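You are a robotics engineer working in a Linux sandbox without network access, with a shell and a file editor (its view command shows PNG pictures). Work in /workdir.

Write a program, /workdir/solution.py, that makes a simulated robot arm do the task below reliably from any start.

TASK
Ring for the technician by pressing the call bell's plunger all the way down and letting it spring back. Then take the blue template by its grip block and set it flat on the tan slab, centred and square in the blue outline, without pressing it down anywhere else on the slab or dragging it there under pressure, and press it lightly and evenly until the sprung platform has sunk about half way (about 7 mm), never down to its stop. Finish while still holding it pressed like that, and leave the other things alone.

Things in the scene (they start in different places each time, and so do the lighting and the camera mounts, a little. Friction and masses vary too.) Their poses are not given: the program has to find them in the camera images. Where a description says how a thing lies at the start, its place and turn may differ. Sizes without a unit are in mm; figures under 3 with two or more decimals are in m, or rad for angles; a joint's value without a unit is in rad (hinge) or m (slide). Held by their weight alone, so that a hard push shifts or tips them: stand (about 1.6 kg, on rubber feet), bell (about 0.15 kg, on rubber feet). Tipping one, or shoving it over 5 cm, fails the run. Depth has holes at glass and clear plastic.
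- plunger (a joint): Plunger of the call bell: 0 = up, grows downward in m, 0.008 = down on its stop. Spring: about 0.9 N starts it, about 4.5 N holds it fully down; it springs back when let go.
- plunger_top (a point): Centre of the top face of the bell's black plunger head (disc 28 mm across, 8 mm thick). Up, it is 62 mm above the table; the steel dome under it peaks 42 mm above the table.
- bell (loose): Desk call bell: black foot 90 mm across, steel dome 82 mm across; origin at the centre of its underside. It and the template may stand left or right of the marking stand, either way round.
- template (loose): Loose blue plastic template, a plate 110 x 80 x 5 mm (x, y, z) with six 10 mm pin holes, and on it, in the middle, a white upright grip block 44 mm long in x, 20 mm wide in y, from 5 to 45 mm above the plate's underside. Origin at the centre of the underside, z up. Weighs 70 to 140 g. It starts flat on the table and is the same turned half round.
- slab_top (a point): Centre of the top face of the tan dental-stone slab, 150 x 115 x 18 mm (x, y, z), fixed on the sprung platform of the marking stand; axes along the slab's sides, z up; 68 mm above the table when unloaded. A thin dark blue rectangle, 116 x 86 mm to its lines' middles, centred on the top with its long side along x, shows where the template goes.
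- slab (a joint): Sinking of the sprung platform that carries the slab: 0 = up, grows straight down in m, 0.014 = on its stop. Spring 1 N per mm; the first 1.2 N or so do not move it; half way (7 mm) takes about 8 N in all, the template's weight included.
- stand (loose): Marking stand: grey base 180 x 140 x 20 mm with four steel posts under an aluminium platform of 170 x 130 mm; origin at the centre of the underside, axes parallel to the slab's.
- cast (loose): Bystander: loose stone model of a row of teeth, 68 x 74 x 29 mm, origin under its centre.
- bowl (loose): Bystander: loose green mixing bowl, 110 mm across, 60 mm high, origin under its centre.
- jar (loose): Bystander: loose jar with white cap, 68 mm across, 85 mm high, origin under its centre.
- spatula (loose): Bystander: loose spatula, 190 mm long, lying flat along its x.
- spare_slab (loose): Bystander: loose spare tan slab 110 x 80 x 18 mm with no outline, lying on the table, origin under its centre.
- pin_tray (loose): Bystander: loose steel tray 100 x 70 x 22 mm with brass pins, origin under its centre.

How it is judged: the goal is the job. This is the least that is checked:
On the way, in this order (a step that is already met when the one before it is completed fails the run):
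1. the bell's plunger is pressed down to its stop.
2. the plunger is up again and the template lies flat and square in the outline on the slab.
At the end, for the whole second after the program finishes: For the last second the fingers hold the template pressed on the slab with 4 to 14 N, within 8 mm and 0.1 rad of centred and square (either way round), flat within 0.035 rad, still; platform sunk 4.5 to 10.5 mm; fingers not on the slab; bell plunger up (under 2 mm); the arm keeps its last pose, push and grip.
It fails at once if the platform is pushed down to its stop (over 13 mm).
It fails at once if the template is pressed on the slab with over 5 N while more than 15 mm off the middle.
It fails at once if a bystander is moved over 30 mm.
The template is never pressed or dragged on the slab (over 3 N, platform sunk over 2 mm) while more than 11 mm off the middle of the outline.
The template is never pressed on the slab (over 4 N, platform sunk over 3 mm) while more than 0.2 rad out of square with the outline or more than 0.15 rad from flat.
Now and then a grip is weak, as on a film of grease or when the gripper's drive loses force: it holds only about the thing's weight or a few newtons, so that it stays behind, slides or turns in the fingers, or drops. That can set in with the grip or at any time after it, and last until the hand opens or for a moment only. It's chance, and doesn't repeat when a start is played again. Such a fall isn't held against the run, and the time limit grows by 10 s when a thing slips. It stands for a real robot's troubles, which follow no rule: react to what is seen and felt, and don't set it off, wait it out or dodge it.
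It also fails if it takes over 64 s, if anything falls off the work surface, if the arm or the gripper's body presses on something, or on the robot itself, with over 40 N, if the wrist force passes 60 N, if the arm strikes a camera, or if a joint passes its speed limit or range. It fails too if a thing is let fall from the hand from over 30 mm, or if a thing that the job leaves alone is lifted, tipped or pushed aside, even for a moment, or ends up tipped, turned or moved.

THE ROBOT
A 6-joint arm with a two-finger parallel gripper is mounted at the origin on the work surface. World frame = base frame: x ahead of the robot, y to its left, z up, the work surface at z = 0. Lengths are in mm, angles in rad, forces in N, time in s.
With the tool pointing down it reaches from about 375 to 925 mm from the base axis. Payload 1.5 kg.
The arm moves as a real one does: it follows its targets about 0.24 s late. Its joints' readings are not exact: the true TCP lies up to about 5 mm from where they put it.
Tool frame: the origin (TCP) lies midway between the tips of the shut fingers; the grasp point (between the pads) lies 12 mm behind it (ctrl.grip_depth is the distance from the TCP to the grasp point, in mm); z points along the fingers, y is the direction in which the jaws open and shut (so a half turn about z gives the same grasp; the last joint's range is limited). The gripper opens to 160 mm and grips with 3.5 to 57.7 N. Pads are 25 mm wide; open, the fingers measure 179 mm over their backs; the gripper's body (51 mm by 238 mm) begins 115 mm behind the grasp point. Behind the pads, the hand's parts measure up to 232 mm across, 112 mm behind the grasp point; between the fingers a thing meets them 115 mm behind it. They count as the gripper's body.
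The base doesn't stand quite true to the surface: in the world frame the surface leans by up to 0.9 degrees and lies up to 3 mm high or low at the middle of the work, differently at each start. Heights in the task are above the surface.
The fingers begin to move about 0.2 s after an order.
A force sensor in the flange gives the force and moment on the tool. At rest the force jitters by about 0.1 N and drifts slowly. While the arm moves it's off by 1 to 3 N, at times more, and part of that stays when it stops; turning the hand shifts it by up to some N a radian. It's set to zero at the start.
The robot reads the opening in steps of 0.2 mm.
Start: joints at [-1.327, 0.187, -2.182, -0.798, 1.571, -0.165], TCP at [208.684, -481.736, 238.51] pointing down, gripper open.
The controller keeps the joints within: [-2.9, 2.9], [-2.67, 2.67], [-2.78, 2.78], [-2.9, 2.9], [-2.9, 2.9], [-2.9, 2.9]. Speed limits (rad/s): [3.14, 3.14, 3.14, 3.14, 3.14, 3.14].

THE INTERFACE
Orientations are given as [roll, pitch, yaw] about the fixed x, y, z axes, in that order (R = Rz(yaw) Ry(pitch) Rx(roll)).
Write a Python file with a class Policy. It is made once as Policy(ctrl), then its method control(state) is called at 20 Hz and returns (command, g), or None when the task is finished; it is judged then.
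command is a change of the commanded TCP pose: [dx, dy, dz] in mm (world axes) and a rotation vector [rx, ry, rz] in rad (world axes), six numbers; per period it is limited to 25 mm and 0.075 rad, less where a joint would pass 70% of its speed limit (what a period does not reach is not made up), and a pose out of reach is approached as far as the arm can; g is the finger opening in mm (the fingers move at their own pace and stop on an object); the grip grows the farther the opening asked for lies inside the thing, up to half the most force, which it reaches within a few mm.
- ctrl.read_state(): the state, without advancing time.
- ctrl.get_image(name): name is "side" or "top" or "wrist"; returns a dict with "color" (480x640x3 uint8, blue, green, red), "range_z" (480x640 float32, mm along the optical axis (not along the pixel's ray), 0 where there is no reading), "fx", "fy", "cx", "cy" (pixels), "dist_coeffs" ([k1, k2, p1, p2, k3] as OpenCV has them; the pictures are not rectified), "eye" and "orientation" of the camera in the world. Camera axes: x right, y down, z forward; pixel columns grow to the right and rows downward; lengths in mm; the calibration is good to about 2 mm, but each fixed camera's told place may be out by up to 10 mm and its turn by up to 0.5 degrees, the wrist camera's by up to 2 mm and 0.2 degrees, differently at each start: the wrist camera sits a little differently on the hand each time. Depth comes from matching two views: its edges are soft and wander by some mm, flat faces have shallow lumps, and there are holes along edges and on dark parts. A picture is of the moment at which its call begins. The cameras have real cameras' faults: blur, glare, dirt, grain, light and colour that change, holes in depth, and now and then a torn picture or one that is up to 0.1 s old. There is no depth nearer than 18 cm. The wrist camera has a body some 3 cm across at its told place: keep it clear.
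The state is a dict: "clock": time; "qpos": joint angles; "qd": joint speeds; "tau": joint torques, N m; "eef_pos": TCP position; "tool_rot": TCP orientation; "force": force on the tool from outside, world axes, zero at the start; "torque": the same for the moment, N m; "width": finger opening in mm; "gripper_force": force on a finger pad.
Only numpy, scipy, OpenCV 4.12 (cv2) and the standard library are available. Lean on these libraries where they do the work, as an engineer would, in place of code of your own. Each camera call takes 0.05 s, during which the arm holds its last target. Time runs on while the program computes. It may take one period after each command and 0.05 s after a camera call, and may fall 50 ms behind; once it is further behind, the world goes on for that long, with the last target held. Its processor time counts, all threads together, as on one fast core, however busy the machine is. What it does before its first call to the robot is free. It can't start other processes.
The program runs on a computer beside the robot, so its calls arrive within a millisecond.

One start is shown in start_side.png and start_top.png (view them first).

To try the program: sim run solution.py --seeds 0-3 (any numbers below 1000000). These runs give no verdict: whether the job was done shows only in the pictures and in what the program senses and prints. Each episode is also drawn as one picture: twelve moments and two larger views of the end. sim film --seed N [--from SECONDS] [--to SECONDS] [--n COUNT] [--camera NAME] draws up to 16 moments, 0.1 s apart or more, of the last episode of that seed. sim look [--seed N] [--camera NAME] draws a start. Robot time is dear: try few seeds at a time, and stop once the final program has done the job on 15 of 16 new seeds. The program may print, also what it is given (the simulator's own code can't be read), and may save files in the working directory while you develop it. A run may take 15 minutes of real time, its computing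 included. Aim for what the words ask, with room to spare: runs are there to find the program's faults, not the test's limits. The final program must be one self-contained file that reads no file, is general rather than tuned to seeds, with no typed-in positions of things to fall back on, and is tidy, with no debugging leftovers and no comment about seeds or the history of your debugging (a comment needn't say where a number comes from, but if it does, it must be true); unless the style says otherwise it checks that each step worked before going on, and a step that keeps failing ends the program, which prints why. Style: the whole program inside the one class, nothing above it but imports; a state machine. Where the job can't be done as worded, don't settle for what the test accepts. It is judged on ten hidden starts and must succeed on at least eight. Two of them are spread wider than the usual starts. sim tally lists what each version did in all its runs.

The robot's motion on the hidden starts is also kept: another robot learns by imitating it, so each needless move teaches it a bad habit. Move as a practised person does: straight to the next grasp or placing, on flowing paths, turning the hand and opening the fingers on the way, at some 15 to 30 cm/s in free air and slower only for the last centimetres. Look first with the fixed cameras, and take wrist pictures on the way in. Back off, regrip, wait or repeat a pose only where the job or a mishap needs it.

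View /workdir/start_side.png

View /workdir/start_top.png

```bash
cd /workdir; ls -la; sim --help; sim run --help; sim look --help; sim film --help; nproc; python3 -c "import cv2,scipy,numpy;print(cv2.__version__,scipy.__version__,numpy.__version__)"
```

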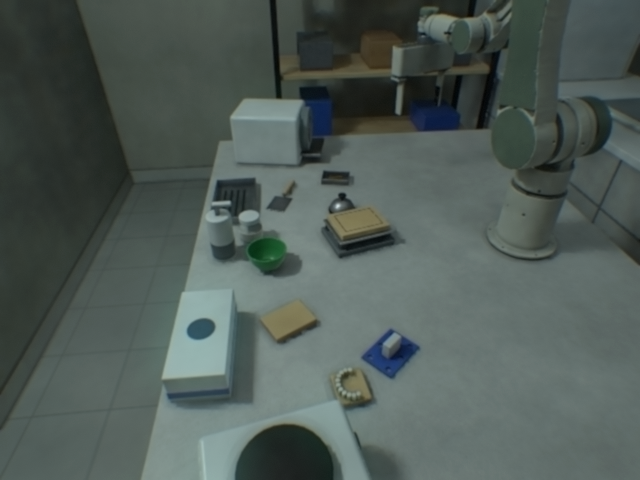

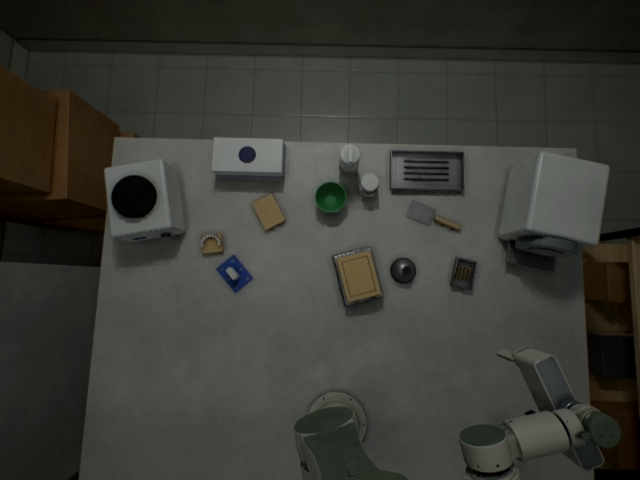

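```text
total 600
drwxr-xr-x  3 agent agent   4096 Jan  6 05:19 .
drwxr-xr-x 23 root  root    4096 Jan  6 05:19 ..
drwxr-xr-x  2 agent agent   4096 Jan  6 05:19 pics
-rw-r--r--  1 agent agent 299484 Jan  1  1970 start_side.png
-rw-r--r--  1 agent agent 298540 Jan  1  1970 start_top.png
usage: sim [-h] {run,look,film,tally} ...

positional arguments:
  {run,look,film,tally}

options:
  -h, --help            show this help message and exit
usage: sim run [-h] [--seeds SEEDS] [--film] program

positional arguments:
  program

options:
  -h, --help     show this help message and exit
  --seeds SEEDS
  --film
usage: sim look [-h] [--seed SEED] [--camera CAMERA]

options:
  -h, --help       show this help message and exit
  --seed SEED
  --camera CAMERA
usage: sim film [-h] [--seed SEED] [--from START] [--to STOP] [--n N]
                [--camera CAMERA]

options:
  -h, --help       show this help message and exit
  --seed SEED
  --from START
  --to STOP
  --n N
  --camera CAMERA
4
4.12.0 1.16.1 2.3.5
```

```bash
cd /workdir; mkdir -p data; cat > probe.py <<'E'
import numpy as np, pickle, os, time
class Policy:
    def __init__(s, ctrl):
        s.c=ctrl
        d={n:ctrl.get_image(n) for n in ("top","side","wrist")}
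        d['state']=ctrl.read_state()
        k=len(os.listdir('/workdir/data'))
        pickle.dump(d,open(f'/workdir/data/p{k}.pkl','wb'))
        print(d['state'], ctrl.grip_depth, [a for a in dir(ctrl) if a[0]!='_'])
        for n in ("top","side","wrist"): print(n,{k:v for k,v in d[n].items() if k not in('color','range_z')})
    def control(s,st): return None
E
sim run probe.py --seeds 0-5; ls data pics
```

```text
seed 0: ran (1.45 s)
  peaks (forces smoothed over 0.04 s; joint_speed as a share of its limit): {'wrist_N': 0.03, 'joint_speed': 0.0}
  printed:
    {'clock': 0.15, 'qpos': array([-1.32715755,  0.19243769, -2.18153606, -0.79189712,  1.57084089,
           -0.16519901]), 'qd': array([-0.00059207,  0.00015777,  0.00159183,  0.00188016, -0.00152567,
            0.00114841]), 'tau': array([-2.83805976e-01, -3.15817002e+01,  2.15690035e+01, -4.97461380e+00,
           -2.22469296e-03, -5.13142265e-03]), 'eef_pos': array([ 208.18891058, -479.60646992,  234.49509248]), 'tool_rot': array([-3.13969359,  0.0111194 , -1.16194822]), 'force': array([-0.01942977,  0.11719218, -0.09643931]), 'torque': array([-9.35797981e-06, -5.57382786e-03,  1.68381963e-03]), 'gripper_force': 0.0, 'width': 160.024} 11.5 ['MotionError', 'get_image', 'grip_depth', 'read_state']
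    top {'fx': 348.29333333333335, 'fy': 348.29333333333335, 'cx': 329.14000000000004, 'cy': 239.02666666666667, 'dist_coeffs': array([0., 0., 0., 0., 0.]), 'eye': array([ 455.19138845,   16.05603677, 1204.96785268]), 'orientation': array([-3.00754907,  0.00672576, -1.58096805])}
    side {'fx': 423.28, 'fy': 423.28, 'cx': 319.5, 'cy': 239.5, 'dist_coeffs': array([-0.05,  0.06,  0.  ,  0.  ,  0.  ]), 'eye': array([709.16943221, 927.16765317, 760.35573193]), 'orientation': array([-2.22251271, -0.02122639,  3.04501074])}
    wrist {'fx': 393.75, 'fy': 393.2, 'cx': 322.88, 'cy': 241.4, 'dist_coeffs': array([-0.05506,  0.06144, -0.00035,  0.00123, -0.02112]), 'eye': array([ 247.46356545, -551.93956635,  433.24816889]), 'orientation': array([ 2.87278198e+00,  6.92113817e-04, -2.73220785e+00])}
seed 1: ran (1.45 s)
  peaks (forces smoothed over 0.04 s; joint_speed as a share of its limit): {'wrist_N': 0.43, 'joint_speed': 0.0}
  printed:
    {'clock': 0.15, 'qpos': array([-1.32730451,  0.19238965, -2.18954376, -0.79180671,  1.57071288,
           -0.1651979 ]), 'qd': array([-0.00138099,  0.00198823,  0.00104941, -0.00039001, -0.00126106,
           -0.00312157]), 'tau': array([ 3.50899399e-01, -3.15281707e+01,  1.94057698e+01, -5.09553804e+00,
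            3.06501095e-02, -4.45278459e-04]), 'eef_pos': array([ 207.07644496, -475.58875275,  231.03277735]), 'tool_rot': array([-3.13849574,  0.0190809 , -1.16207626]), 'force': array([-0.05514635,  0.19042439, -0.15271355]), 'torque': array([0.01484636, 0.00019313, 0.00282139]), 'gripper_force': 0.0, 'width': 160.024} 11.5 ['MotionError', 'get_image', 'grip_depth', 'read_state']
    top {'fx': 348.29333333333335, 'fy': 348.29333333333335, 'cx': 329.14000000000004, 'cy': 239.02666666666667, 'dist_coeffs': array([0., 0., 0., 0., 0.]), 'eye': array([ 447.5990747 ,   39.20319242, 1222.08513617]), 'orientation': array([-3.01034664,  0.00515823, -1.59072157])}
    side {'fx': 423.28, 'fy': 423.28, 'cx': 319.5, 'cy': 239.5, 'dist_coeffs': array([-0.05,  0.06,  0.  ,  0.  ,  0.  ]), 'eye': array([718.14348158, 948.02634202, 762.81325596]), 'orientation': array([-2.2176283 ,  0.00386285,  3.0132405 ])}
    wrist {'fx': 393.75, 'fy': 393.2, 'cx': 322.88, 'cy': 241.4, 'dist_coeffs': array([-0.05506,  0.06144, -0.00035,  0.00123, -0.02112]), 'eye': array([ 246.73702913, -549.41748185,  428.96318408]), 'orientation': array([ 2.86443838e+00,  1.96514543e-03, -2.73236240e+00])}
seed 2: ran (1.45 s)
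  peaks (forces smoothed over 0.04 s; joint_speed as a share of its limit): {'wrist_N': 0.43, 'joint_speed': 0.0}
  printed:
    {'clock': 0.15, 'qpos': array([-1.32712569,  0.19234348, -2.18959668, -0.79176558,  1.57086139,
           -0.16520375]), 'qd': array([-2.54067286e-03,  6.08777637e-05,  4.90150754e-03, -3.65227861e-03,
            2.42286589e-03, -1.17020915e-03]), 'tau': array([-4.40680542e-01, -3.12300070e+01,  1.95442810e+01, -5.09120373e+00,
           -1.95398092e-02, -6.43941950e-03]), 'eef_pos': array([ 207.19292807, -475.50881023,  231.0253107 ]), 'tool_rot': array([-3.13834127,  0.01910368, -1.16189151]), 'force': array([-0.20186358,  0.01413493, -0.2220725 ]), 'torque': array([0.01087695, 0.005718  , 0.0031715 ]), 'gripper_force': 0.0, 'width': 160.024} 11.5 ['MotionError', 'get_image', 'grip_depth', 'read_state']
    top {'fx': 348.29333333333335, 'fy': 348.29333333333335, 'cx': 329.14000000000004, 'cy': 239.02666666666667, 'dist_coeffs': array([0., 0., 0., 0., 0.]), 'eye': array([ 444.11799692,   40.44529679, 1229.15835607]), 'orientation': array([-2.99833578, -0.01551694, -1.5570057 ])}
    side {'fx': 423.28, 'fy': 423.28, 'cx': 319.5, 'cy': 239.5, 'dist_coeffs': array([-0.05,  0.06,  0.  ,  0.  ,  0.  ]), 'eye': array([703.94791037, 945.55091272, 796.80556563]), 'orientation': array([-2.24077490e+00,  6.14406280e-04,  3.05711919e+00])}
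    wrist {'fx': 393.75, 'fy': 393.2, 'cx': 322.88, 'cy': 241.4, 'dist_coeffs': array([-0.05506,  0.06144, -0.00035,  0.00123, -0.02112]), 'eye': array([ 246.83631015, -549.34783265,  428.95375991]), 'orientation': array([ 2.86440981e+00,  2.12553427e-03, -2.73218666e+00])}
seed 3: ran (1.45 s)
  peaks (forces smoothed over 0.04 s; joint_speed as a share of its limit): {'wrist_N': 0.03, 'joint_speed': 0.0}
  printed:
    {'clock': 0.15, 'qpos': array([-1.32707096,  0.19249663, -2.18153478, -0.79195369,  1.57090628,
           -0.16519983]), 'qd': array([-1.48591763e-03, -1.39452750e-03,  1.41676524e-03,  1.93499800e-03,
            1.39231704e-03,  9.70192228e-05]), 'tau': array([-6.77221940e-01, -3.19074894e+01,  2.14303410e+01, -4.94923960e+00,
           -2.23821939e-02,  6.54790978e-03]), 'eef_pos': array([ 208.25035152, -479.59396734,  234.47676357]), 'tool_rot': array([-3.1396289 ,  0.01110971, -1.16186084]), 'force': array([ 0.01344684, -0.07474394, -0.16131871]), 'torque': array([ 0.00395958,  0.00562854, -0.00438231]), 'gripper_force': 0.0, 'width': 160.024} 11.5 ['MotionError', 'get_image', 'grip_depth', 'read_state']
    top {'fx': 348.29333333333335, 'fy': 348.29333333333335, 'cx': 329.14000000000004, 'cy': 239.02666666666667, 'dist_coeffs': array([0., 0., 0., 0., 0.]), 'eye': array([ 441.64762892,   31.39085456, 1225.53557329]), 'orientation': array([-3.01779141,  0.00933152, -1.5472383 ])}
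    side {'fx': 423.28, 'fy': 423.28, 'cx': 319.5, 'cy': 239.5, 'dist_coeffs': array([-0.05,  0.06,  0.  ,  0.  ,  0.  ]), 'eye': array([677.20243537, 957.91823762, 755.71862678]), 'orientation': array([-2.18849746,  0.00879514,  3.04315011])}
    wrist {'fx': 393.75, 'fy': 393.2, 'cx': 322.88, 'cy': 241.4, 'dist_coeffs': array([-0.05506,  0.06144, -0.00035,  0.00123, -0.02112]), 'eye': array([ 247.51742378, -551.92687945,  433.23199641]), 'orientation': array([ 2.87279418e+00,  7.53560356e-04, -2.73212001e+00])}
seed 4: ran (1.45 s)
  peaks (forces smoothed over 0.04 s; joint_speed as a share of its limit): {'wrist_N': 0.44, 'joint_speed': 0.0}
  printed:
    {'clock': 0.15, 'qpos': array([-1.32728757,  0.19241125, -2.18952681, -0.7917764 ,  1.57073286,
           -0.16520029]), 'qd': array([ 0.00067556, -0.00298068,  0.00097872, -0.00075545, -0.00060063,
           -0.00141047]), 'tau': array([ 2.98846243e-01, -3.16509700e+01,  1.93635415e+01, -5.08305451e+00,
            3.39604736e-02, -9.65164919e-03]), 'eef_pos': array([ 207.08936116, -475.58201124,  231.0229455 ]), 'tool_rot': array([-3.13847024,  0.01911208, -1.16205683]), 'force': array([0.44745411, 0.04680057, 0.11776153]), 'torque': array([ 0.00559317, -0.00898315, -0.00306341]), 'gripper_force': 0.0, 'width': 160.024} 11.5 ['MotionError', 'get_image', 'grip_depth', 'read_state']
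    top {'fx': 348.29333333333335, 'fy': 348.29333333333335, 'cx': 329.14000000000004, 'cy': 239.02666666666667, 'dist_coeffs': array([0., 0., 0., 0., 0.]), 'eye': array([ 445.09442407,   27.75562939, 1226.29841949]), 'orientation': array([-3.00451576,  0.01208234, -1.56164144])}
    side {'fx': 423.28, 'fy': 423.28, 'cx': 319.5, 'cy': 239.5, 'dist_coeffs': array([-0.05,  0.06,  0.  ,  0.  ,  0.  ]), 'eye': array([730.98140456, 920.94346943, 779.28423246]), 'orientation': array([-2.22422378, -0.01680302,  2.99482418])}
    wrist {'fx': 393.75, 'fy': 393.2, 'cx': 322.88, 'cy': 241.4, 'dist_coeffs': array([-0.05506,  0.06144, -0.00035,  0.00123, -0.02112]), 'eye': array([ 246.76177017, -549.48139719,  429.1465488 ]), 'orientation': array([ 2.86483674e+00,  1.91098844e-03, -2.73235005e+00])}
seed 5: ran (1.45 s)
  peaks (forces smoothed over 0.04 s; joint_speed as a share of its limit): {'wrist_N': 0.43, 'joint_speed': 0.0}
  printed:
    {'clock': 0.15, 'qpos': array([-1.32713488,  0.1923185 , -2.18961994, -0.79179479,  1.57085133,
           -0.1651992 ]), 'qd': array([ 0.00034647,  0.000532  ,  0.00490476,  0.00055632, -0.00213511,
           -0.00158913]), 'tau': array([-2.57858871e-01, -3.11087998e+01,  1.95817314e+01, -5.09136052e+00,
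           -9.33573072e-03, -1.10406594e-02]), 'eef_pos': array([ 207.1855686 , -475.51015898,  231.03393124]), 'tool_rot': array([-3.13835637,  0.01907485, -1.16190534]), 'force': array([-0.14064699, -0.33925781,  0.02998833]), 'torque': array([-0.00148195, -0.00550641, -0.00395708]), 'gripper_force': 0.0, 'width': 160.024} 11.5 ['MotionError', 'get_image', 'grip_depth', 'read_state']
    top {'fx': 348.29333333333335, 'fy': 348.29333333333335, 'cx': 329.14000000000004, 'cy': 239.02666666666667, 'dist_coeffs': array([0., 0., 0., 0., 0.]), 'eye': array([ 444.79091682,   33.13614091, 1209.9972177 ]), 'orientation': array([-3.0110434 , -0.00409904, -1.58960648])}
    side {'fx': 423.28, 'fy': 423.28, 'cx': 319.5, 'cy': 239.5, 'dist_coeffs': array([-0.05,  0.06,  0.  ,  0.  ,  0.  ]), 'eye': array([689.69685019, 933.6673443 , 783.56271353]), 'orientation': array([-2.2218687 ,  0.02007097,  3.02636939])}
    wrist {'fx': 393.75, 'fy': 393.2, 'cx': 322.88, 'cy': 241.4, 'dist_coeffs': array([-0.05506,  0.06144, -0.00035,  0.00123, -0.02112]), 'eye': array([ 246.83093214, -549.34301443,  428.96529934]), 'orientation': array([ 2.86444130e+00,  2.10773276e-03, -2.73219370e+00])}
6 run
data:
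p0.pkl
p1.pkl
p2.pkl
p3.pkl
p4.pkl
p5.pkl

pics:
```

```bash
cd /workdir; cat > v.py <<'E'
import pickle,cv2,numpy as np
D=[pickle.load(open(f'data/p{k}.pkl','rb')) for k in range(6)]
cv2.imwrite('pics/a.png',np.vstack([np.hstack([D[3*i+j]['top']['color'] for j in range(3)]) for i in range(2)]))
cv2.imwrite('pics/b.png',np.vstack([np.hstack([D[3*i+j]['side']['color'] for j in range(3)]) for i in range(2)]))
from scipy.spatial.transform import Rotation as R
def cloud(im):
    K=np.array([[im['fx'],0,im['cx']],[0,im['fy'],im['cy']],[0,0,1]])
    uv=np.stack(np.meshgrid(np.arange(640),np.arange(480)),-1).astype(np.float32)
    n=cv2.undistortPoints(uv.reshape(-1,1,2),K,im['dist_coeffs']).reshape(480,640,2)
    p=np.dstack([n,np.ones((480,640))])*im['range_z'][...,None]
    return p@R.from_euler('xyz',im['orientation']).as_matrix().T+im['eye']
o=[]
for n in ('top','side','wrist'):
    im=D[0][n];z=cloud(im)[...,2]
    c=cv2.applyColorMap(np.clip((z+20)*2,0,255).astype(np.uint8),cv2.COLORMAP_TURBO);c[im['range_z']==0]=0
    o.append(np.vstack([im['color'],c]))
cv2.imwrite('pics/c.png',np.hstack(o))
for d in D:
    Rt=R.from_euler('xyz',d['state']['tool_rot']);Rc=R.from_euler('xyz',d['wrist']['orientation'])
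    print(Rt.inv().apply(d['wrist']['eye']-d['state']['eef_pos']),(Rt.inv()*Rc).as_matrix().round(3).tolist())
E
python3 v.py
```

View /workdir/pics/a.png

View /workdir/pics/b.png

View /workdir/pics/c.png

```text
[  79.71832322   -7.66938113 -199.46493081] [[0.001, -0.967, -0.255], [1.0, 0.0, 0.001], [-0.001, -0.255, 0.967]]
[  79.71772231   -7.66488787 -199.46379176] [[0.001, -0.967, -0.255], [1.0, 0.0, 0.001], [-0.001, -0.255, 0.967]]
[  79.77006262   -7.66053934 -199.63820772] [[0.001, -0.967, -0.255], [1.0, 0.0, 0.001], [-0.001, -0.255, 0.967]]
[  79.76942388   -7.65940753 -199.63909489] [[0.001, -0.967, -0.255], [1.0, 0.0, 0.001], [-0.001, -0.255, 0.967]]
[  79.71845141   -7.66730399 -199.46441493] [[0.001, -0.967, -0.255], [1.0, 0.0, 0.001], [-0.001, -0.255, 0.967]]
[  79.77807156   -7.65622862 -199.66177131] [[0.001, -0.967, -0.255], [1.0, 0.0, 0.001], [-0.001, -0.255, 0.967]]
```

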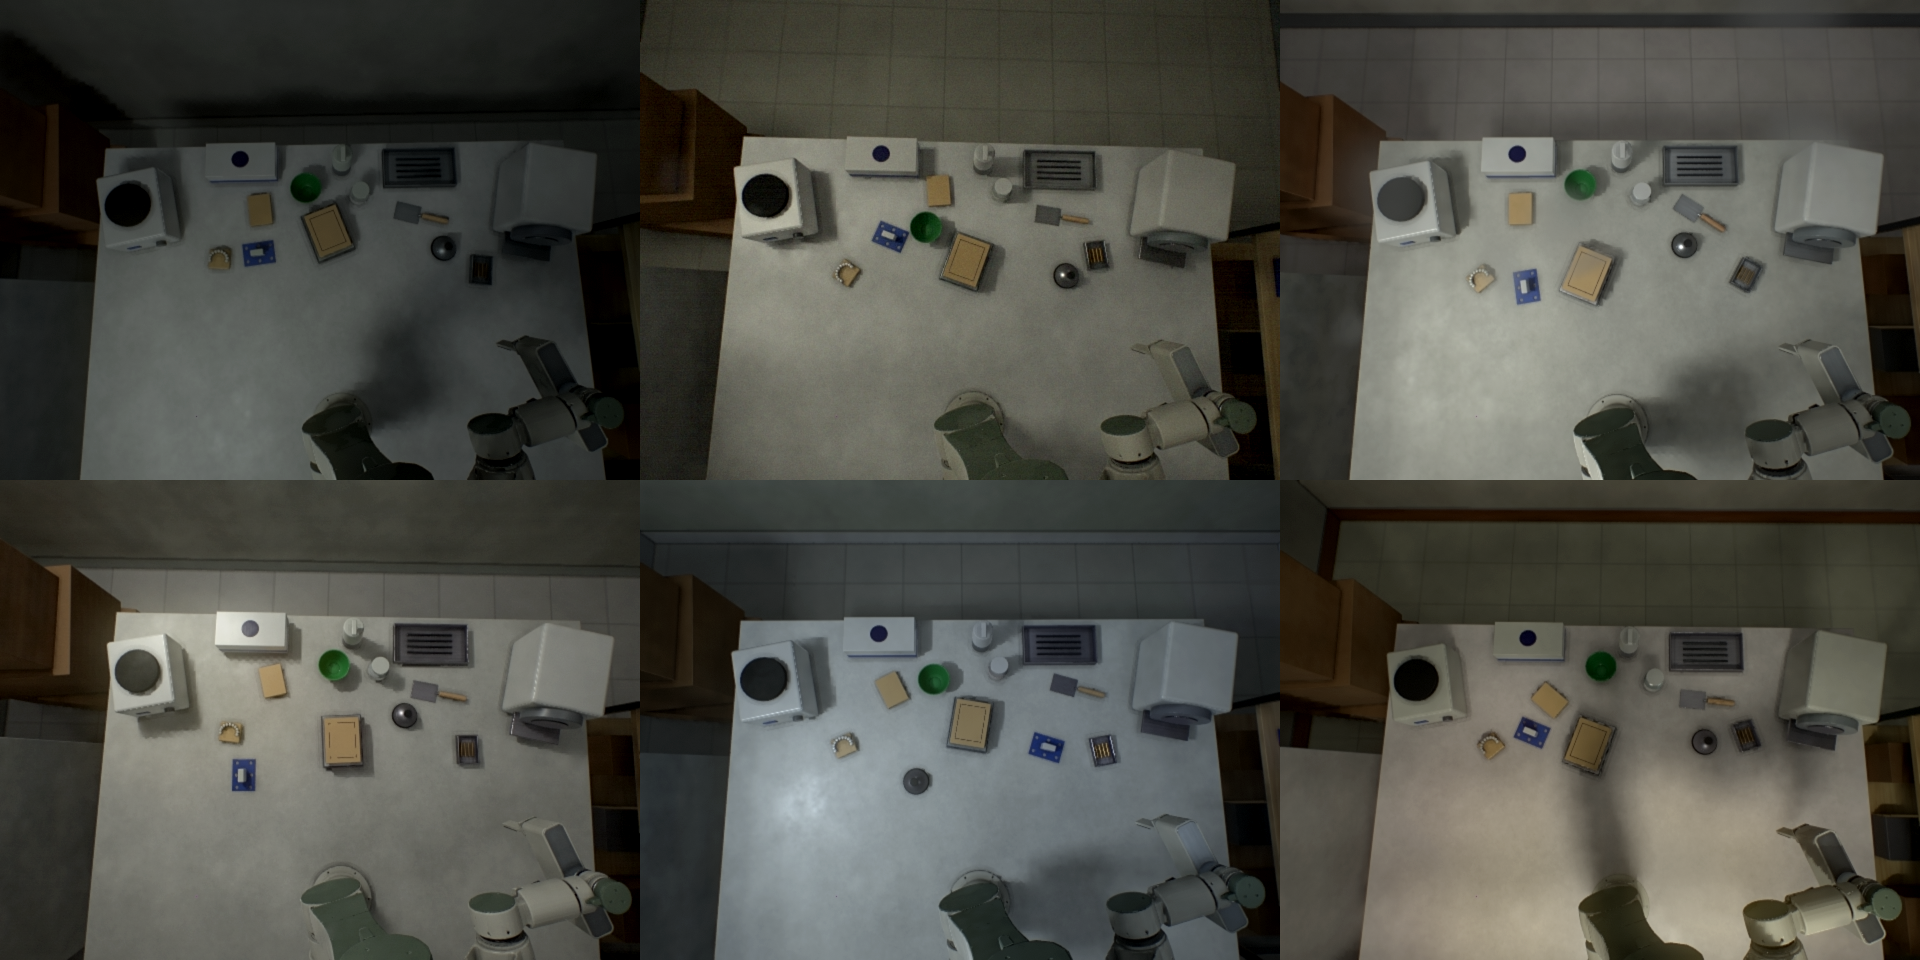

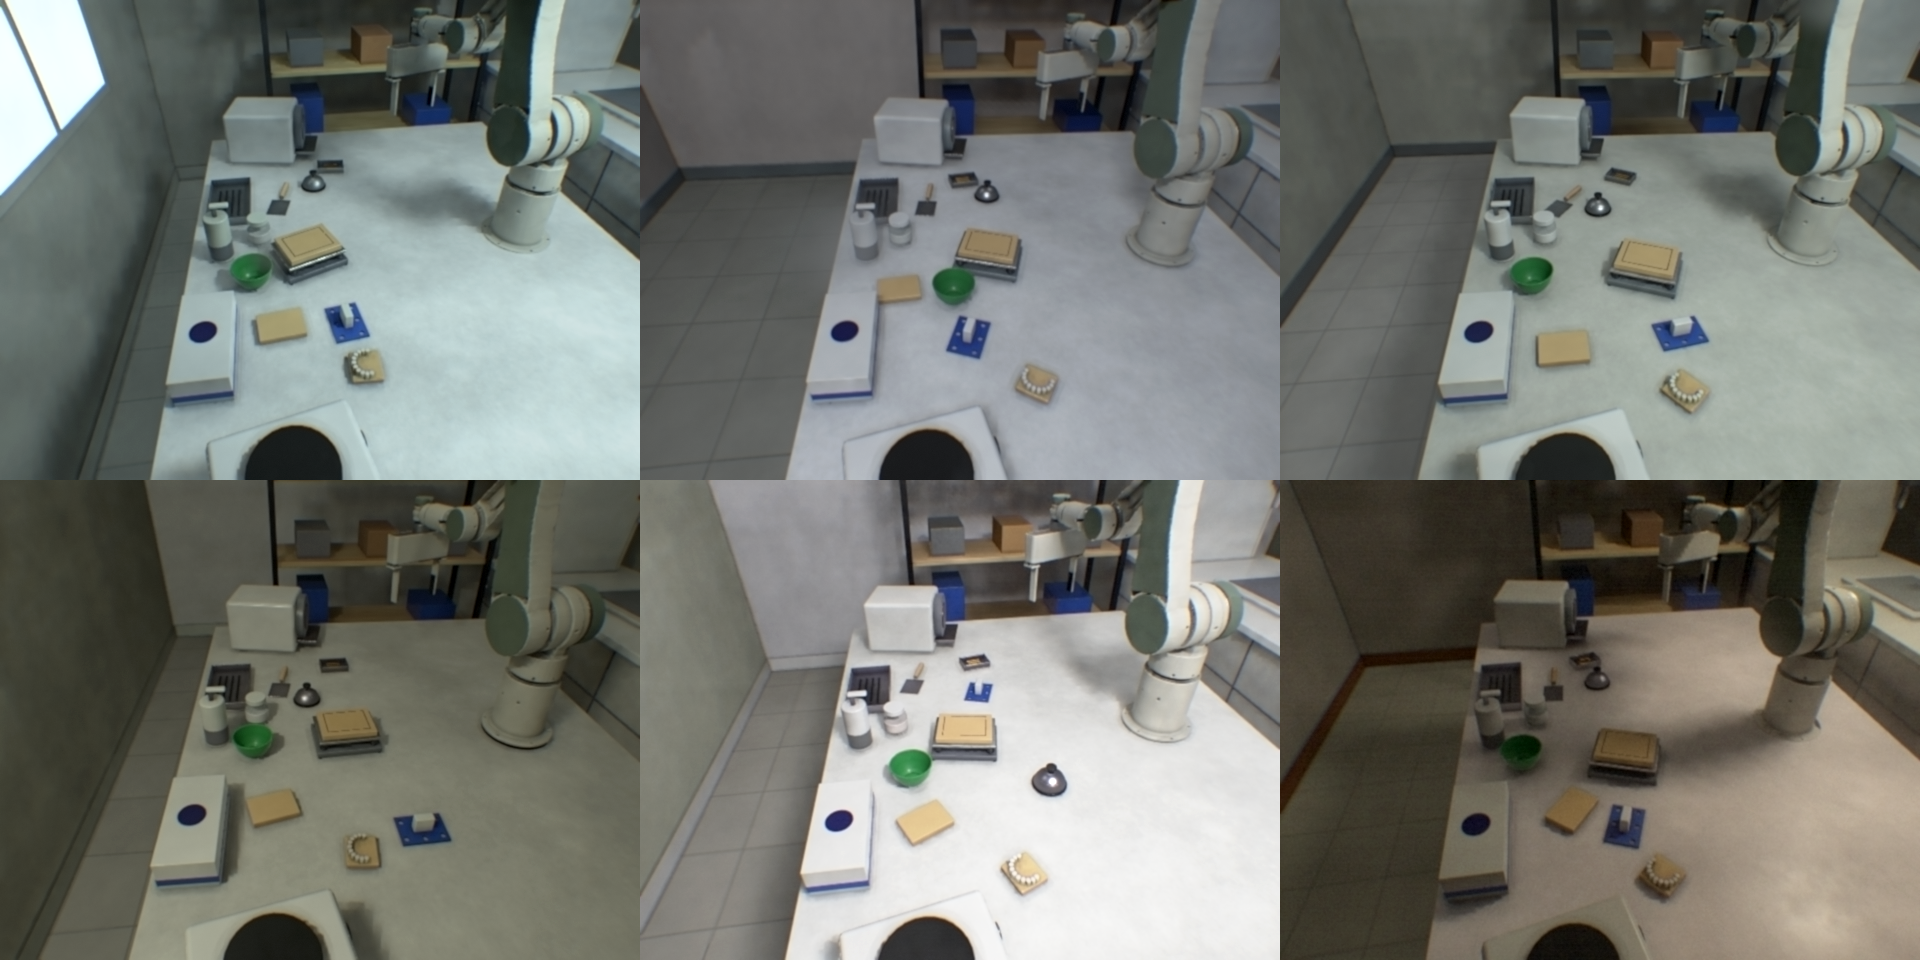

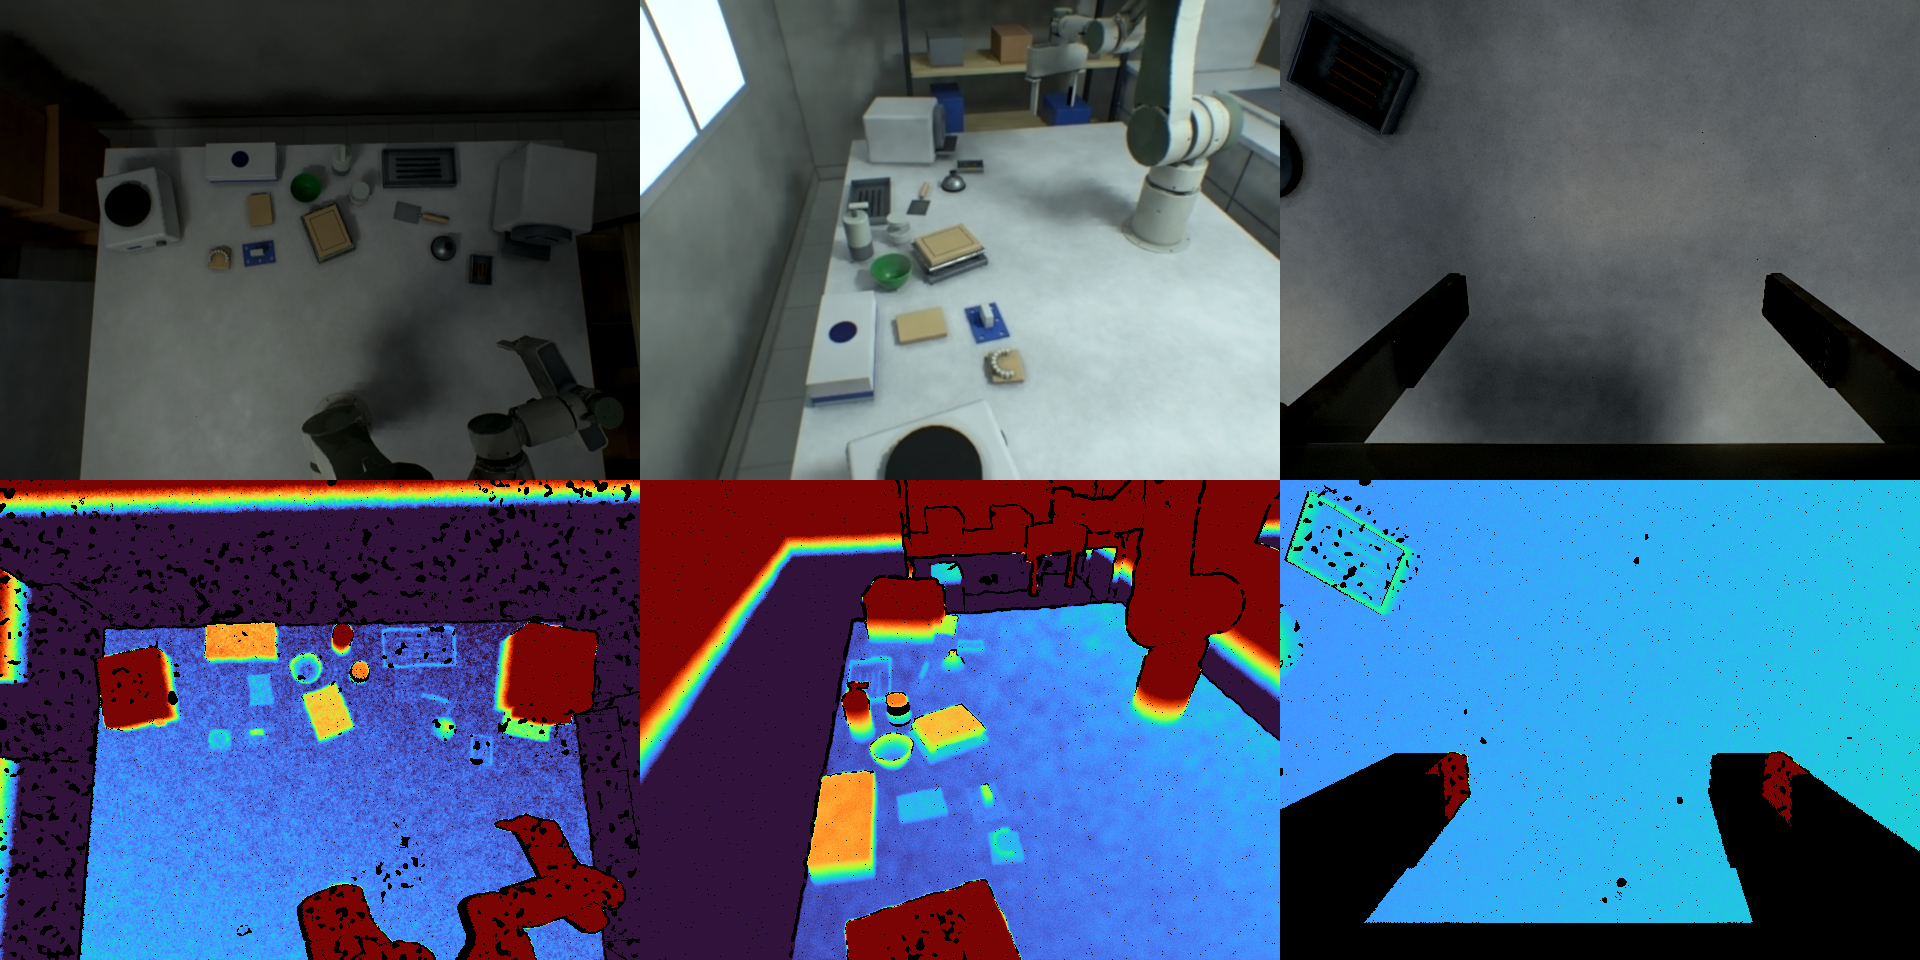

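```bash
cd /workdir; cat > lib.py <<'E'
import pickle,cv2,numpy as np
from scipy.spatial.transform import Rotation as R
def cloud(im):
    K=np.array([[im['fx'],0,im['cx']],[0,im['fy'],im['cy']],[0,0,1]])
    uv=np.stack(np.meshgrid(np.arange(640),np.arange(480)),-1).astype(np.float32)
    n=cv2.undistortPoints(uv.reshape(-1,1,2),K,im['dist_coeffs']).reshape(480,640,2)
    p=np.dstack([n,np.ones((480,640))])*im['range_z'][...,None]
    return p@R.from_euler('xyz',im['orientation']).as_matrix().T+im['eye']
def plane(P,ok):
    p=P[ok&(abs(P[...,2])<30)&(P[...,0]>150)&(P[...,0]<850)&(abs(P[...,1])<550)][::5]
    A=np.c_[p[:,:2]-[550,0],np.ones(len(p))];w=np.ones(len(p),bool)
    for t in (15,10,6,6):
        c=np.linalg.lstsq(A[w],p[w,2],rcond=None)[0];w=abs(A@c-p[:,2])<t
    return c,(A@c-p[:,2])[w].std()
E
cat > v.py <<'E'
from lib import *
D=[pickle.load(open(f'data/p{k}.pkl','rb')) for k in range(6)]
rows=[]
for d in D:
    for n in ('wrist','side','top'):
        im=d[n];P=cloud(im);ok=im['range_z']>0;c,s=plane(P,ok);print(n,c.round(4),round(s,2))
    h=P[...,2]-((P[...,:2]-[550,0])@c[:2]+c[2])
    col=im['color'].astype(float);col=col/np.median(col[ok&(abs(h)<4)],axis=0)*170
    cm=cv2.applyColorMap(np.clip((h+10)*2.5,0,255).astype(np.uint8),cv2.COLORMAP_TURBO);cm[~ok]=0
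    s=np.s_[170:320,190:500]
    rows.append(cv2.resize(np.hstack([np.clip(col,0,255).astype(np.uint8)[s],cm[s]]),None,fx=2.5,fy=2.5,interpolation=0))
cv2.imwrite('pics/a.png',np.vstack(rows))
E
python3 v.py
```

View /workdir/pics/a.png

```text
wrist [-1.4100e-02 -2.3000e-03  4.1715e+00] 1.11
side [-0.0154 -0.0023 -2.0776] 1.99
top [-0.0139  0.0068 -5.7972] 2.91
wrist [-0.0012  0.008  -1.1263] 1.03
side [ 0.0099  0.014  -7.8603] 2.01
top [0.0072 0.0118 3.4486] 2.89
wrist [-3.000e-04  8.100e-03  6.149e+00] 1.12
side [-0.0072  0.0122 -6.5983] 1.96
top [-1.4000e-03  9.9000e-03  9.4716e+00] 2.85
wrist [ 0.0136  0.0039 -0.1635] 1.11
side [ 0.0168 -0.0045  1.25  ] 1.91
top [ 1.4700e-02 -1.3000e-03  2.2446e+00] 2.89
wrist [-9.0000e-04  1.2800e-02  1.1103e+00] 1.32
side [ 1.9000e-03  1.7000e-02 -2.9481e+00] 1.95
top [ 3.0000e-04  1.3100e-02 -5.3786e+00] 2.86
wrist [-1.1500e-02 -3.0000e-03  3.2771e+00] 0.97
side [-0.0127  0.0022 -2.0556] 2.0
top [-0.011  -0.0023 -1.1477] 2.9
```

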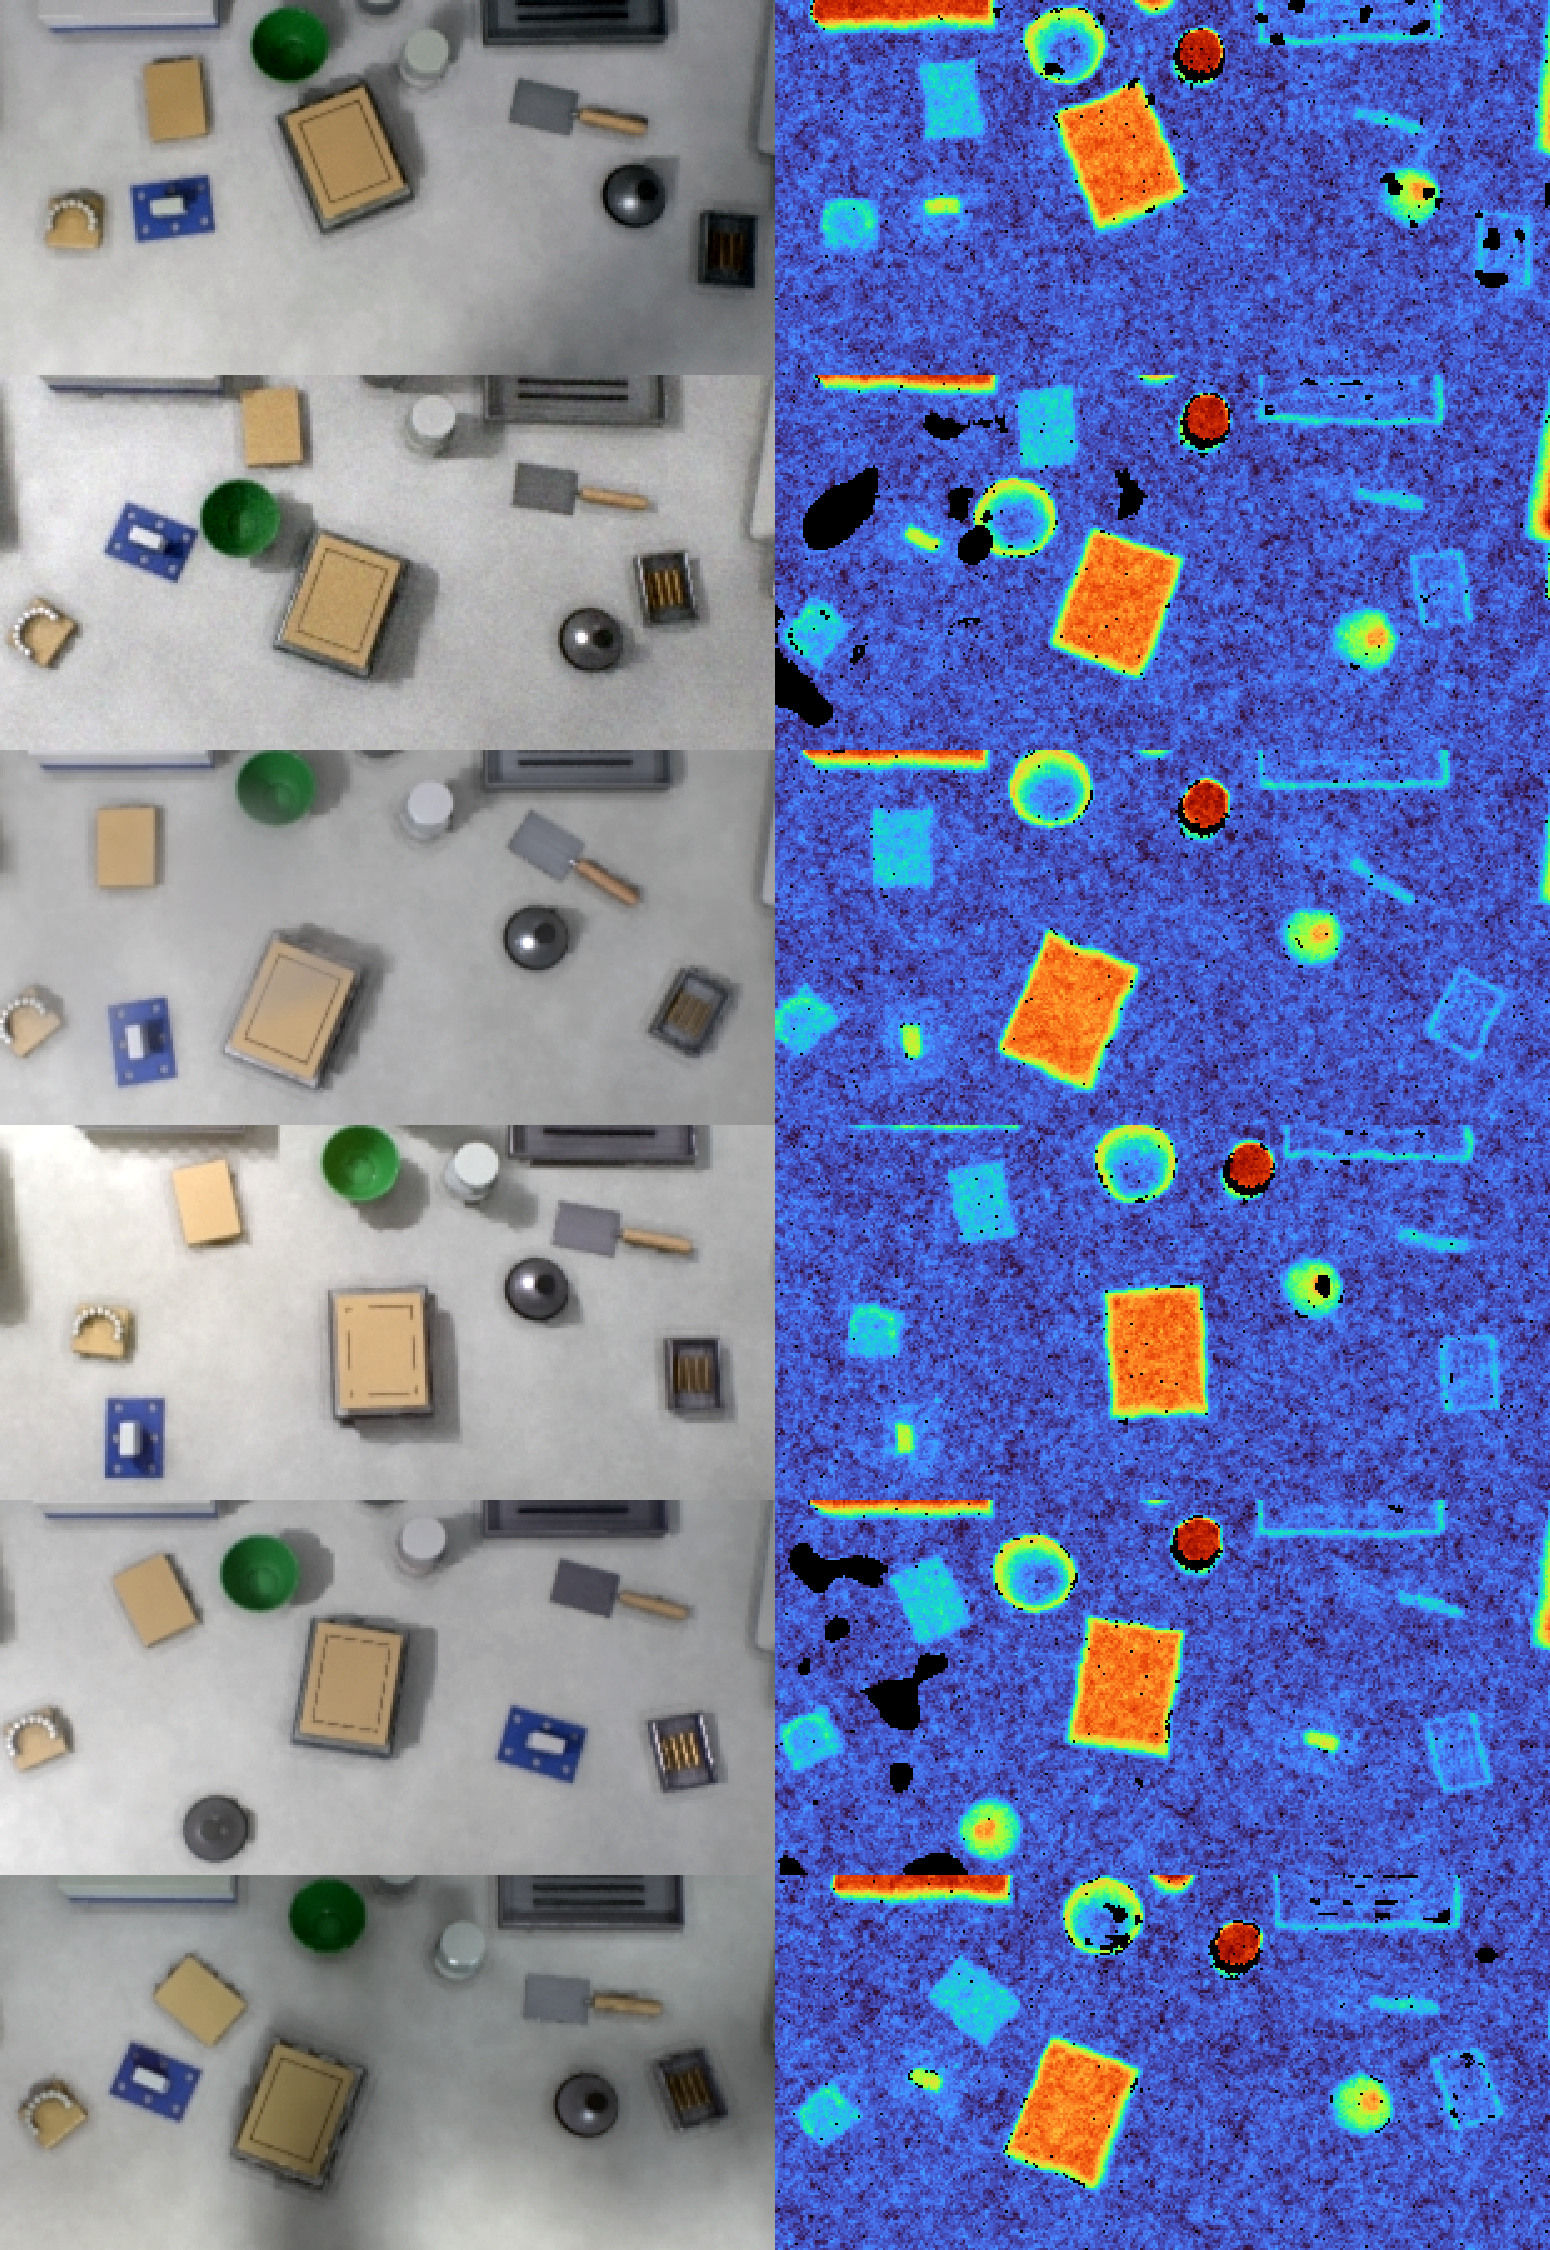

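```bash
cd /workdir; cat > coarse.py <<'E'
from lib import *
import time
def survey(im):
    P=cloud(im);ok=im['range_z']>0;c,_=plane(P,ok)
    h=P[...,2]-((P[...,:2]-[550,0])@c[:2]+c[2])
    r=np.hypot(P[...,0],P[...,1])
    ok&=(r>300)&(r<950)&(P[...,0]>150)&(h>-15)&(h<150)
    col=cv2.GaussianBlur(im['color'],(3,3),0).astype(np.float32)
    col/=np.median(col[ok&(abs(h)<4)],axis=0)
    b,g,rr=cv2.split(col);s=b+g+rr+.15
    out={}
    def blobs(m):
        n,l,st,_=cv2.connectedComponentsWithStats(cv2.morphologyEx(m.astype(np.uint8),cv2.MORPH_CLOSE,np.ones((3,3))))
        return [P[(l==i)&m][:,:2].astype(np.float32) for i in range(1,n) if st[i,4]>40]
    for name,m,size in (('slab',ok&(abs(h-68)<9),(150,115)),('tpl',ok&(h<15)&((b-rr)/s>.12),(110,80))):
        best=None
        for p in blobs(m):
            (x,y),(w,hh),a=cv2.minAreaRect(p);a=np.radians(a)
            if w<hh:w,hh,a=hh,w,a+np.pi/2
            e=abs(w-size[0])+abs(hh-size[1])
            if best is None or e<best[0]:best=(e,x,y,(a+np.pi/2)%np.pi-np.pi/2)
        out[name]=np.round(best,2)
    best=None
    for p in blobs(ok&(h>25)):
        c0=p.mean(0);d=np.hypot(P[...,0]-c0[0],P[...,1]-c0[1]);m=ok&(d<50)
        mod=np.interp(d[m],[0,12,16,25,35,43,47],[60,58,42,35,24,10,0])
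        e=np.minimum(abs(h[m]-mod),25).mean()
        if best is None or e<best[0]:best=(e,*c0)
    out['bell']=np.round(best,2)
    return out
if __name__=='__main__':
  for k in range(6):
    d=pickle.load(open(f'data/p{k}.pkl','rb'))
    for n in('top','side'):print(k,n,survey(d[n]))
E
python3 coarse.py
(cat lib.py; sed -e '/^from lib/d' -e '/^if __name__/,$d' coarse.py; cat <<'E'
import os
class Policy:
    def __init__(s,ctrl):
        s.c=ctrl;s.log=[];s.ims=[]
        s.o=survey(ctrl.get_image('top'));print(s.o)
        st=ctrl.read_state();s.p=st['eef_pos'].copy();s.R=R.from_euler('xyz',st['tool_rot'])
        s.gen=s.run();s.g=0
    def go(s,p,yaw,T,pic):
        p0,R0=s.p.copy(),s.R;R1=R.from_euler('xyz',[np.pi,0,yaw]);rv=(R1*R0.inv()).as_rotvec();t0=s.c.read_state()['clock']
        while 1:
            if pic:
                a=s.c.read_state();im=s.c.get_image('wrist');s.ims.append((a,im))
            u=min(1,(s.c.read_state()['clock']+.05-t0)/T);w=u*u*(3-2*u)
            d=p0+(np.array(p)-p0)*w-s.p;d*=min(1,25/(np.linalg.norm(d)+1e-9))
            r=(R.from_rotvec(rv*w)*R0*s.R.inv()).as_rotvec();r*=min(1,.075/(np.linalg.norm(r)+1e-9))
            s.p=s.p+d;s.R=R.from_rotvec(r)*s.R
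            yield np.r_[d,r]
            if u>=1 and np.linalg.norm(s.p-p)<.01 and (s.R*R1.inv()).magnitude()<1e-4:break
    def run(s):
        b,t,sl=s.o['bell'],s.o['tpl'],s.o['slab']
        yield from s.go([b[1],b[2],170],0,3,1)
        yield from s.go([b[1],b[2],90],0,.8,1)
        yield from s.go([b[1],b[2],90],0,.8,0)
        s.g=50
        yield from s.go([b[1],b[2],150],0,.6,0)
        yield from s.go([t[1],t[2],150],t[3],3.5,1)
        yield from s.go([t[1],t[2],60],t[3],.8,1)
        yield from s.go([t[1],t[2],60],t[3],.8,0)
        yield from s.go([t[1],t[2],150],t[3],.8,0)
        yield from s.go([sl[1],sl[2],150],sl[3],1.8,1)
        yield from s.go([sl[1],sl[2],85],sl[3],.8,1)
        yield from s.go([sl[1],sl[2],85],sl[3],.8,0)
        for k in range(12): yield np.array([0,0,.25,0,0,0]); s.p=s.p+[0,0,.25]
        for k in range(10): yield np.zeros(6)
        for k in range(12): yield np.array([0,0,-.25,0,0,0]); s.p=s.p-[0,0,.25]
        for k in range(10): yield np.zeros(6)
    def control(s,st):
        c=next(s.gen,None)
        s.log.append((st,s.p.copy(),s.R.as_rotvec(),s.c.read_state()['clock']))
        if c is None:
            pickle.dump((s.o,s.log,s.ims),open(f'/workdir/data/h{len(os.listdir("/workdir/data"))}.pkl','wb'));return None
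        return c,s.g
E
) > probe2.py; sim run probe2.py --seeds 0-1; ls data pics
```

```text
0 top {'slab': array([1.2950e+01, 6.3135e+02, 4.7380e+01, 3.6000e-01]), 'tpl': array([  1.56, 565.34, 293.71,  -1.45]), 'bell': array([   7.18,  567.15, -354.53])}
0 side {'slab': array([1.6230e+01, 6.3652e+02, 3.1920e+01, 3.8000e-01]), 'tpl': array([  3.99, 570.44, 277.57,  -1.47]), 'bell': array([  11.13,  579.2 , -362.94])}
1 top {'slab': array([ 8.6300e+00,  5.4158e+02,  3.2760e+01, -3.4000e-01]), 'tpl': array([  5.03, 625.29, 303.13,   1.21]), 'bell': array([   5.55,  497.1 , -311.69])}
1 side {'slab': array([ 1.5520e+01,  5.4421e+02,  3.7680e+01, -3.6000e-01]), 'tpl': array([  1.2 , 629.63, 311.49,   1.21]), 'bell': array([  11.92,  502.98, -296.66])}
2 top {'slab': array([ 6.6800e+00,  4.9761e+02,  9.5980e+01, -4.1000e-01]), 'tpl': array([7.7900e+00, 4.5726e+02, 3.0447e+02, 1.6000e-01]), 'bell': array([   5.14,  592.84, -231.6 ])}
2 side {'slab': array([ 1.8560e+01,  4.8897e+02,  8.9890e+01, -3.9000e-01]), 'tpl': array([5.7400e+00, 4.4545e+02, 3.0438e+02, 1.5000e-01]), 'bell': array([  10.02,  587.94, -228.06])}
3 top {'slab': array([1.0210e+01, 5.1822e+02, 1.7400e+00, 5.0000e-02]), 'tpl': array([6.5700e+00, 3.9073e+02, 3.4049e+02, 2.0000e-02]), 'bell': array([   5.77,  611.75, -212.6 ])}
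3 side {'slab': array([9.9200e+00, 5.1596e+02, 7.1700e+00, 6.0000e-02]), 'tpl': array([1.0000e+00, 3.9118e+02, 3.5074e+02, 1.0000e-02]), 'bell': array([   8.94,  612.1 , -200.16])}
4 top {'slab': array([ 9.1500e+00,  5.8265e+02,  2.2500e+01, -1.6000e-01]), 'tpl': array([   1.02,  500.42, -241.68,    1.27]), 'bell': array([  3.99, 393.19, 208.4 ])}
4 side {'slab': array([ 1.0070e+01,  5.8673e+02,  2.3730e+01, -1.8000e-01]), 'tpl': array([   9.6 ,  505.89, -242.78,    1.28]), 'bell': array([  9.75, 397.32, 219.79])}
5 top {'slab': array([ 1.1380e+01,  5.2305e+02,  1.1356e+02, -3.4000e-01]), 'tpl': array([  2.74, 564.6 , 319.46,   1.21]), 'bell': array([   5.76,  535.68, -283.23])}
5 side {'slab': array([ 1.2410e+01,  5.3217e+02,  1.0985e+02, -3.3000e-01]), 'tpl': array([  8.9 , 570.72, 319.79,   1.21]), 'bell': array([  10.59,  552.65, -279.63])}
seed 0: stopped at 17.02 s: the program stopped with an error, or used up its computing time (17.02 s, 0.07 s of it while the program computed)
  peaks (forces smoothed over 0.04 s; joint_speed as a share of its limit): {'wrist_N': 1.29, 'joint_speed': 0.16}
  printed:
    Traceback (most recent call last):
      File "/workdir/probe2.py", line 84, in control
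        pickle.dump((s.o,s.log,s.ims),open(f'/workdir/data/h{len(os.listdir("/workdir/data"))}.pkl','wb'));return None
        ~~~~~~~~~~~^^^^^^^^^^^^^^^^^^^^^^^^^^^^^^^^^^^^^^^^^^^^^^^^^^^^^^^^^^^^^^^^^^^^^^^^^^^^^^^^^^^^^^^
    OSError: [Errno 27] File too large
    {'slab': array([ 6.6800e+00,  4.9761e+02,  9.5980e+01, -4.1000e-01]), 'tpl': array([7.7900e+00, 4.5726e+02, 3.0447e+02, 1.6000e-01]), 'bell': array([   5.14,  592.84, -231.6 ])}
seed 1: stopped at 17.93 s: the program stopped with an error, or used up its computing time (17.93 s, 0.08 s of it while the program computed)
  peaks (forces smoothed over 0.04 s; joint_speed as a share of its limit): {'wrist_N': 1.35, 'joint_speed': 0.37}
  printed:
    Traceback (most recent call last):
      File "/workdir/probe2.py", line 84, in control
        pickle.dump((s.o,s.log,s.ims),open(f'/workdir/data/h{len(os.listdir("/workdir/data"))}.pkl','wb'));return None
        ~~~~~~~~~~~^^^^^^^^^^^^^^^^^^^^^^^^^^^^^^^^^^^^^^^^^^^^^^^^^^^^^^^^^^^^^^^^^^^^^^^^^^^^^^^^^^^^^^^
    OSError: [Errno 27] File too large
    {'slab': array([1.2950e+01, 6.3135e+02, 4.7380e+01, 3.6000e-01]), 'tpl': array([  1.56, 565.34, 293.71,  -1.45]), 'bell': array([   7.18,  567.15, -354.53])}
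seed 0 drawn, picture: /workdir/pics/film_8_0.png
seed 1 drawn, picture: /workdir/pics/film_8_1.png
2 run
data:
h6.pkl
h7.pkl
p0.pkl
p1.pkl
p2.pkl
p3.pkl
p4.pkl
p5.pkl

pics:
a.png
b.png
c.png
film_8_0.png
film_8_1.png
```

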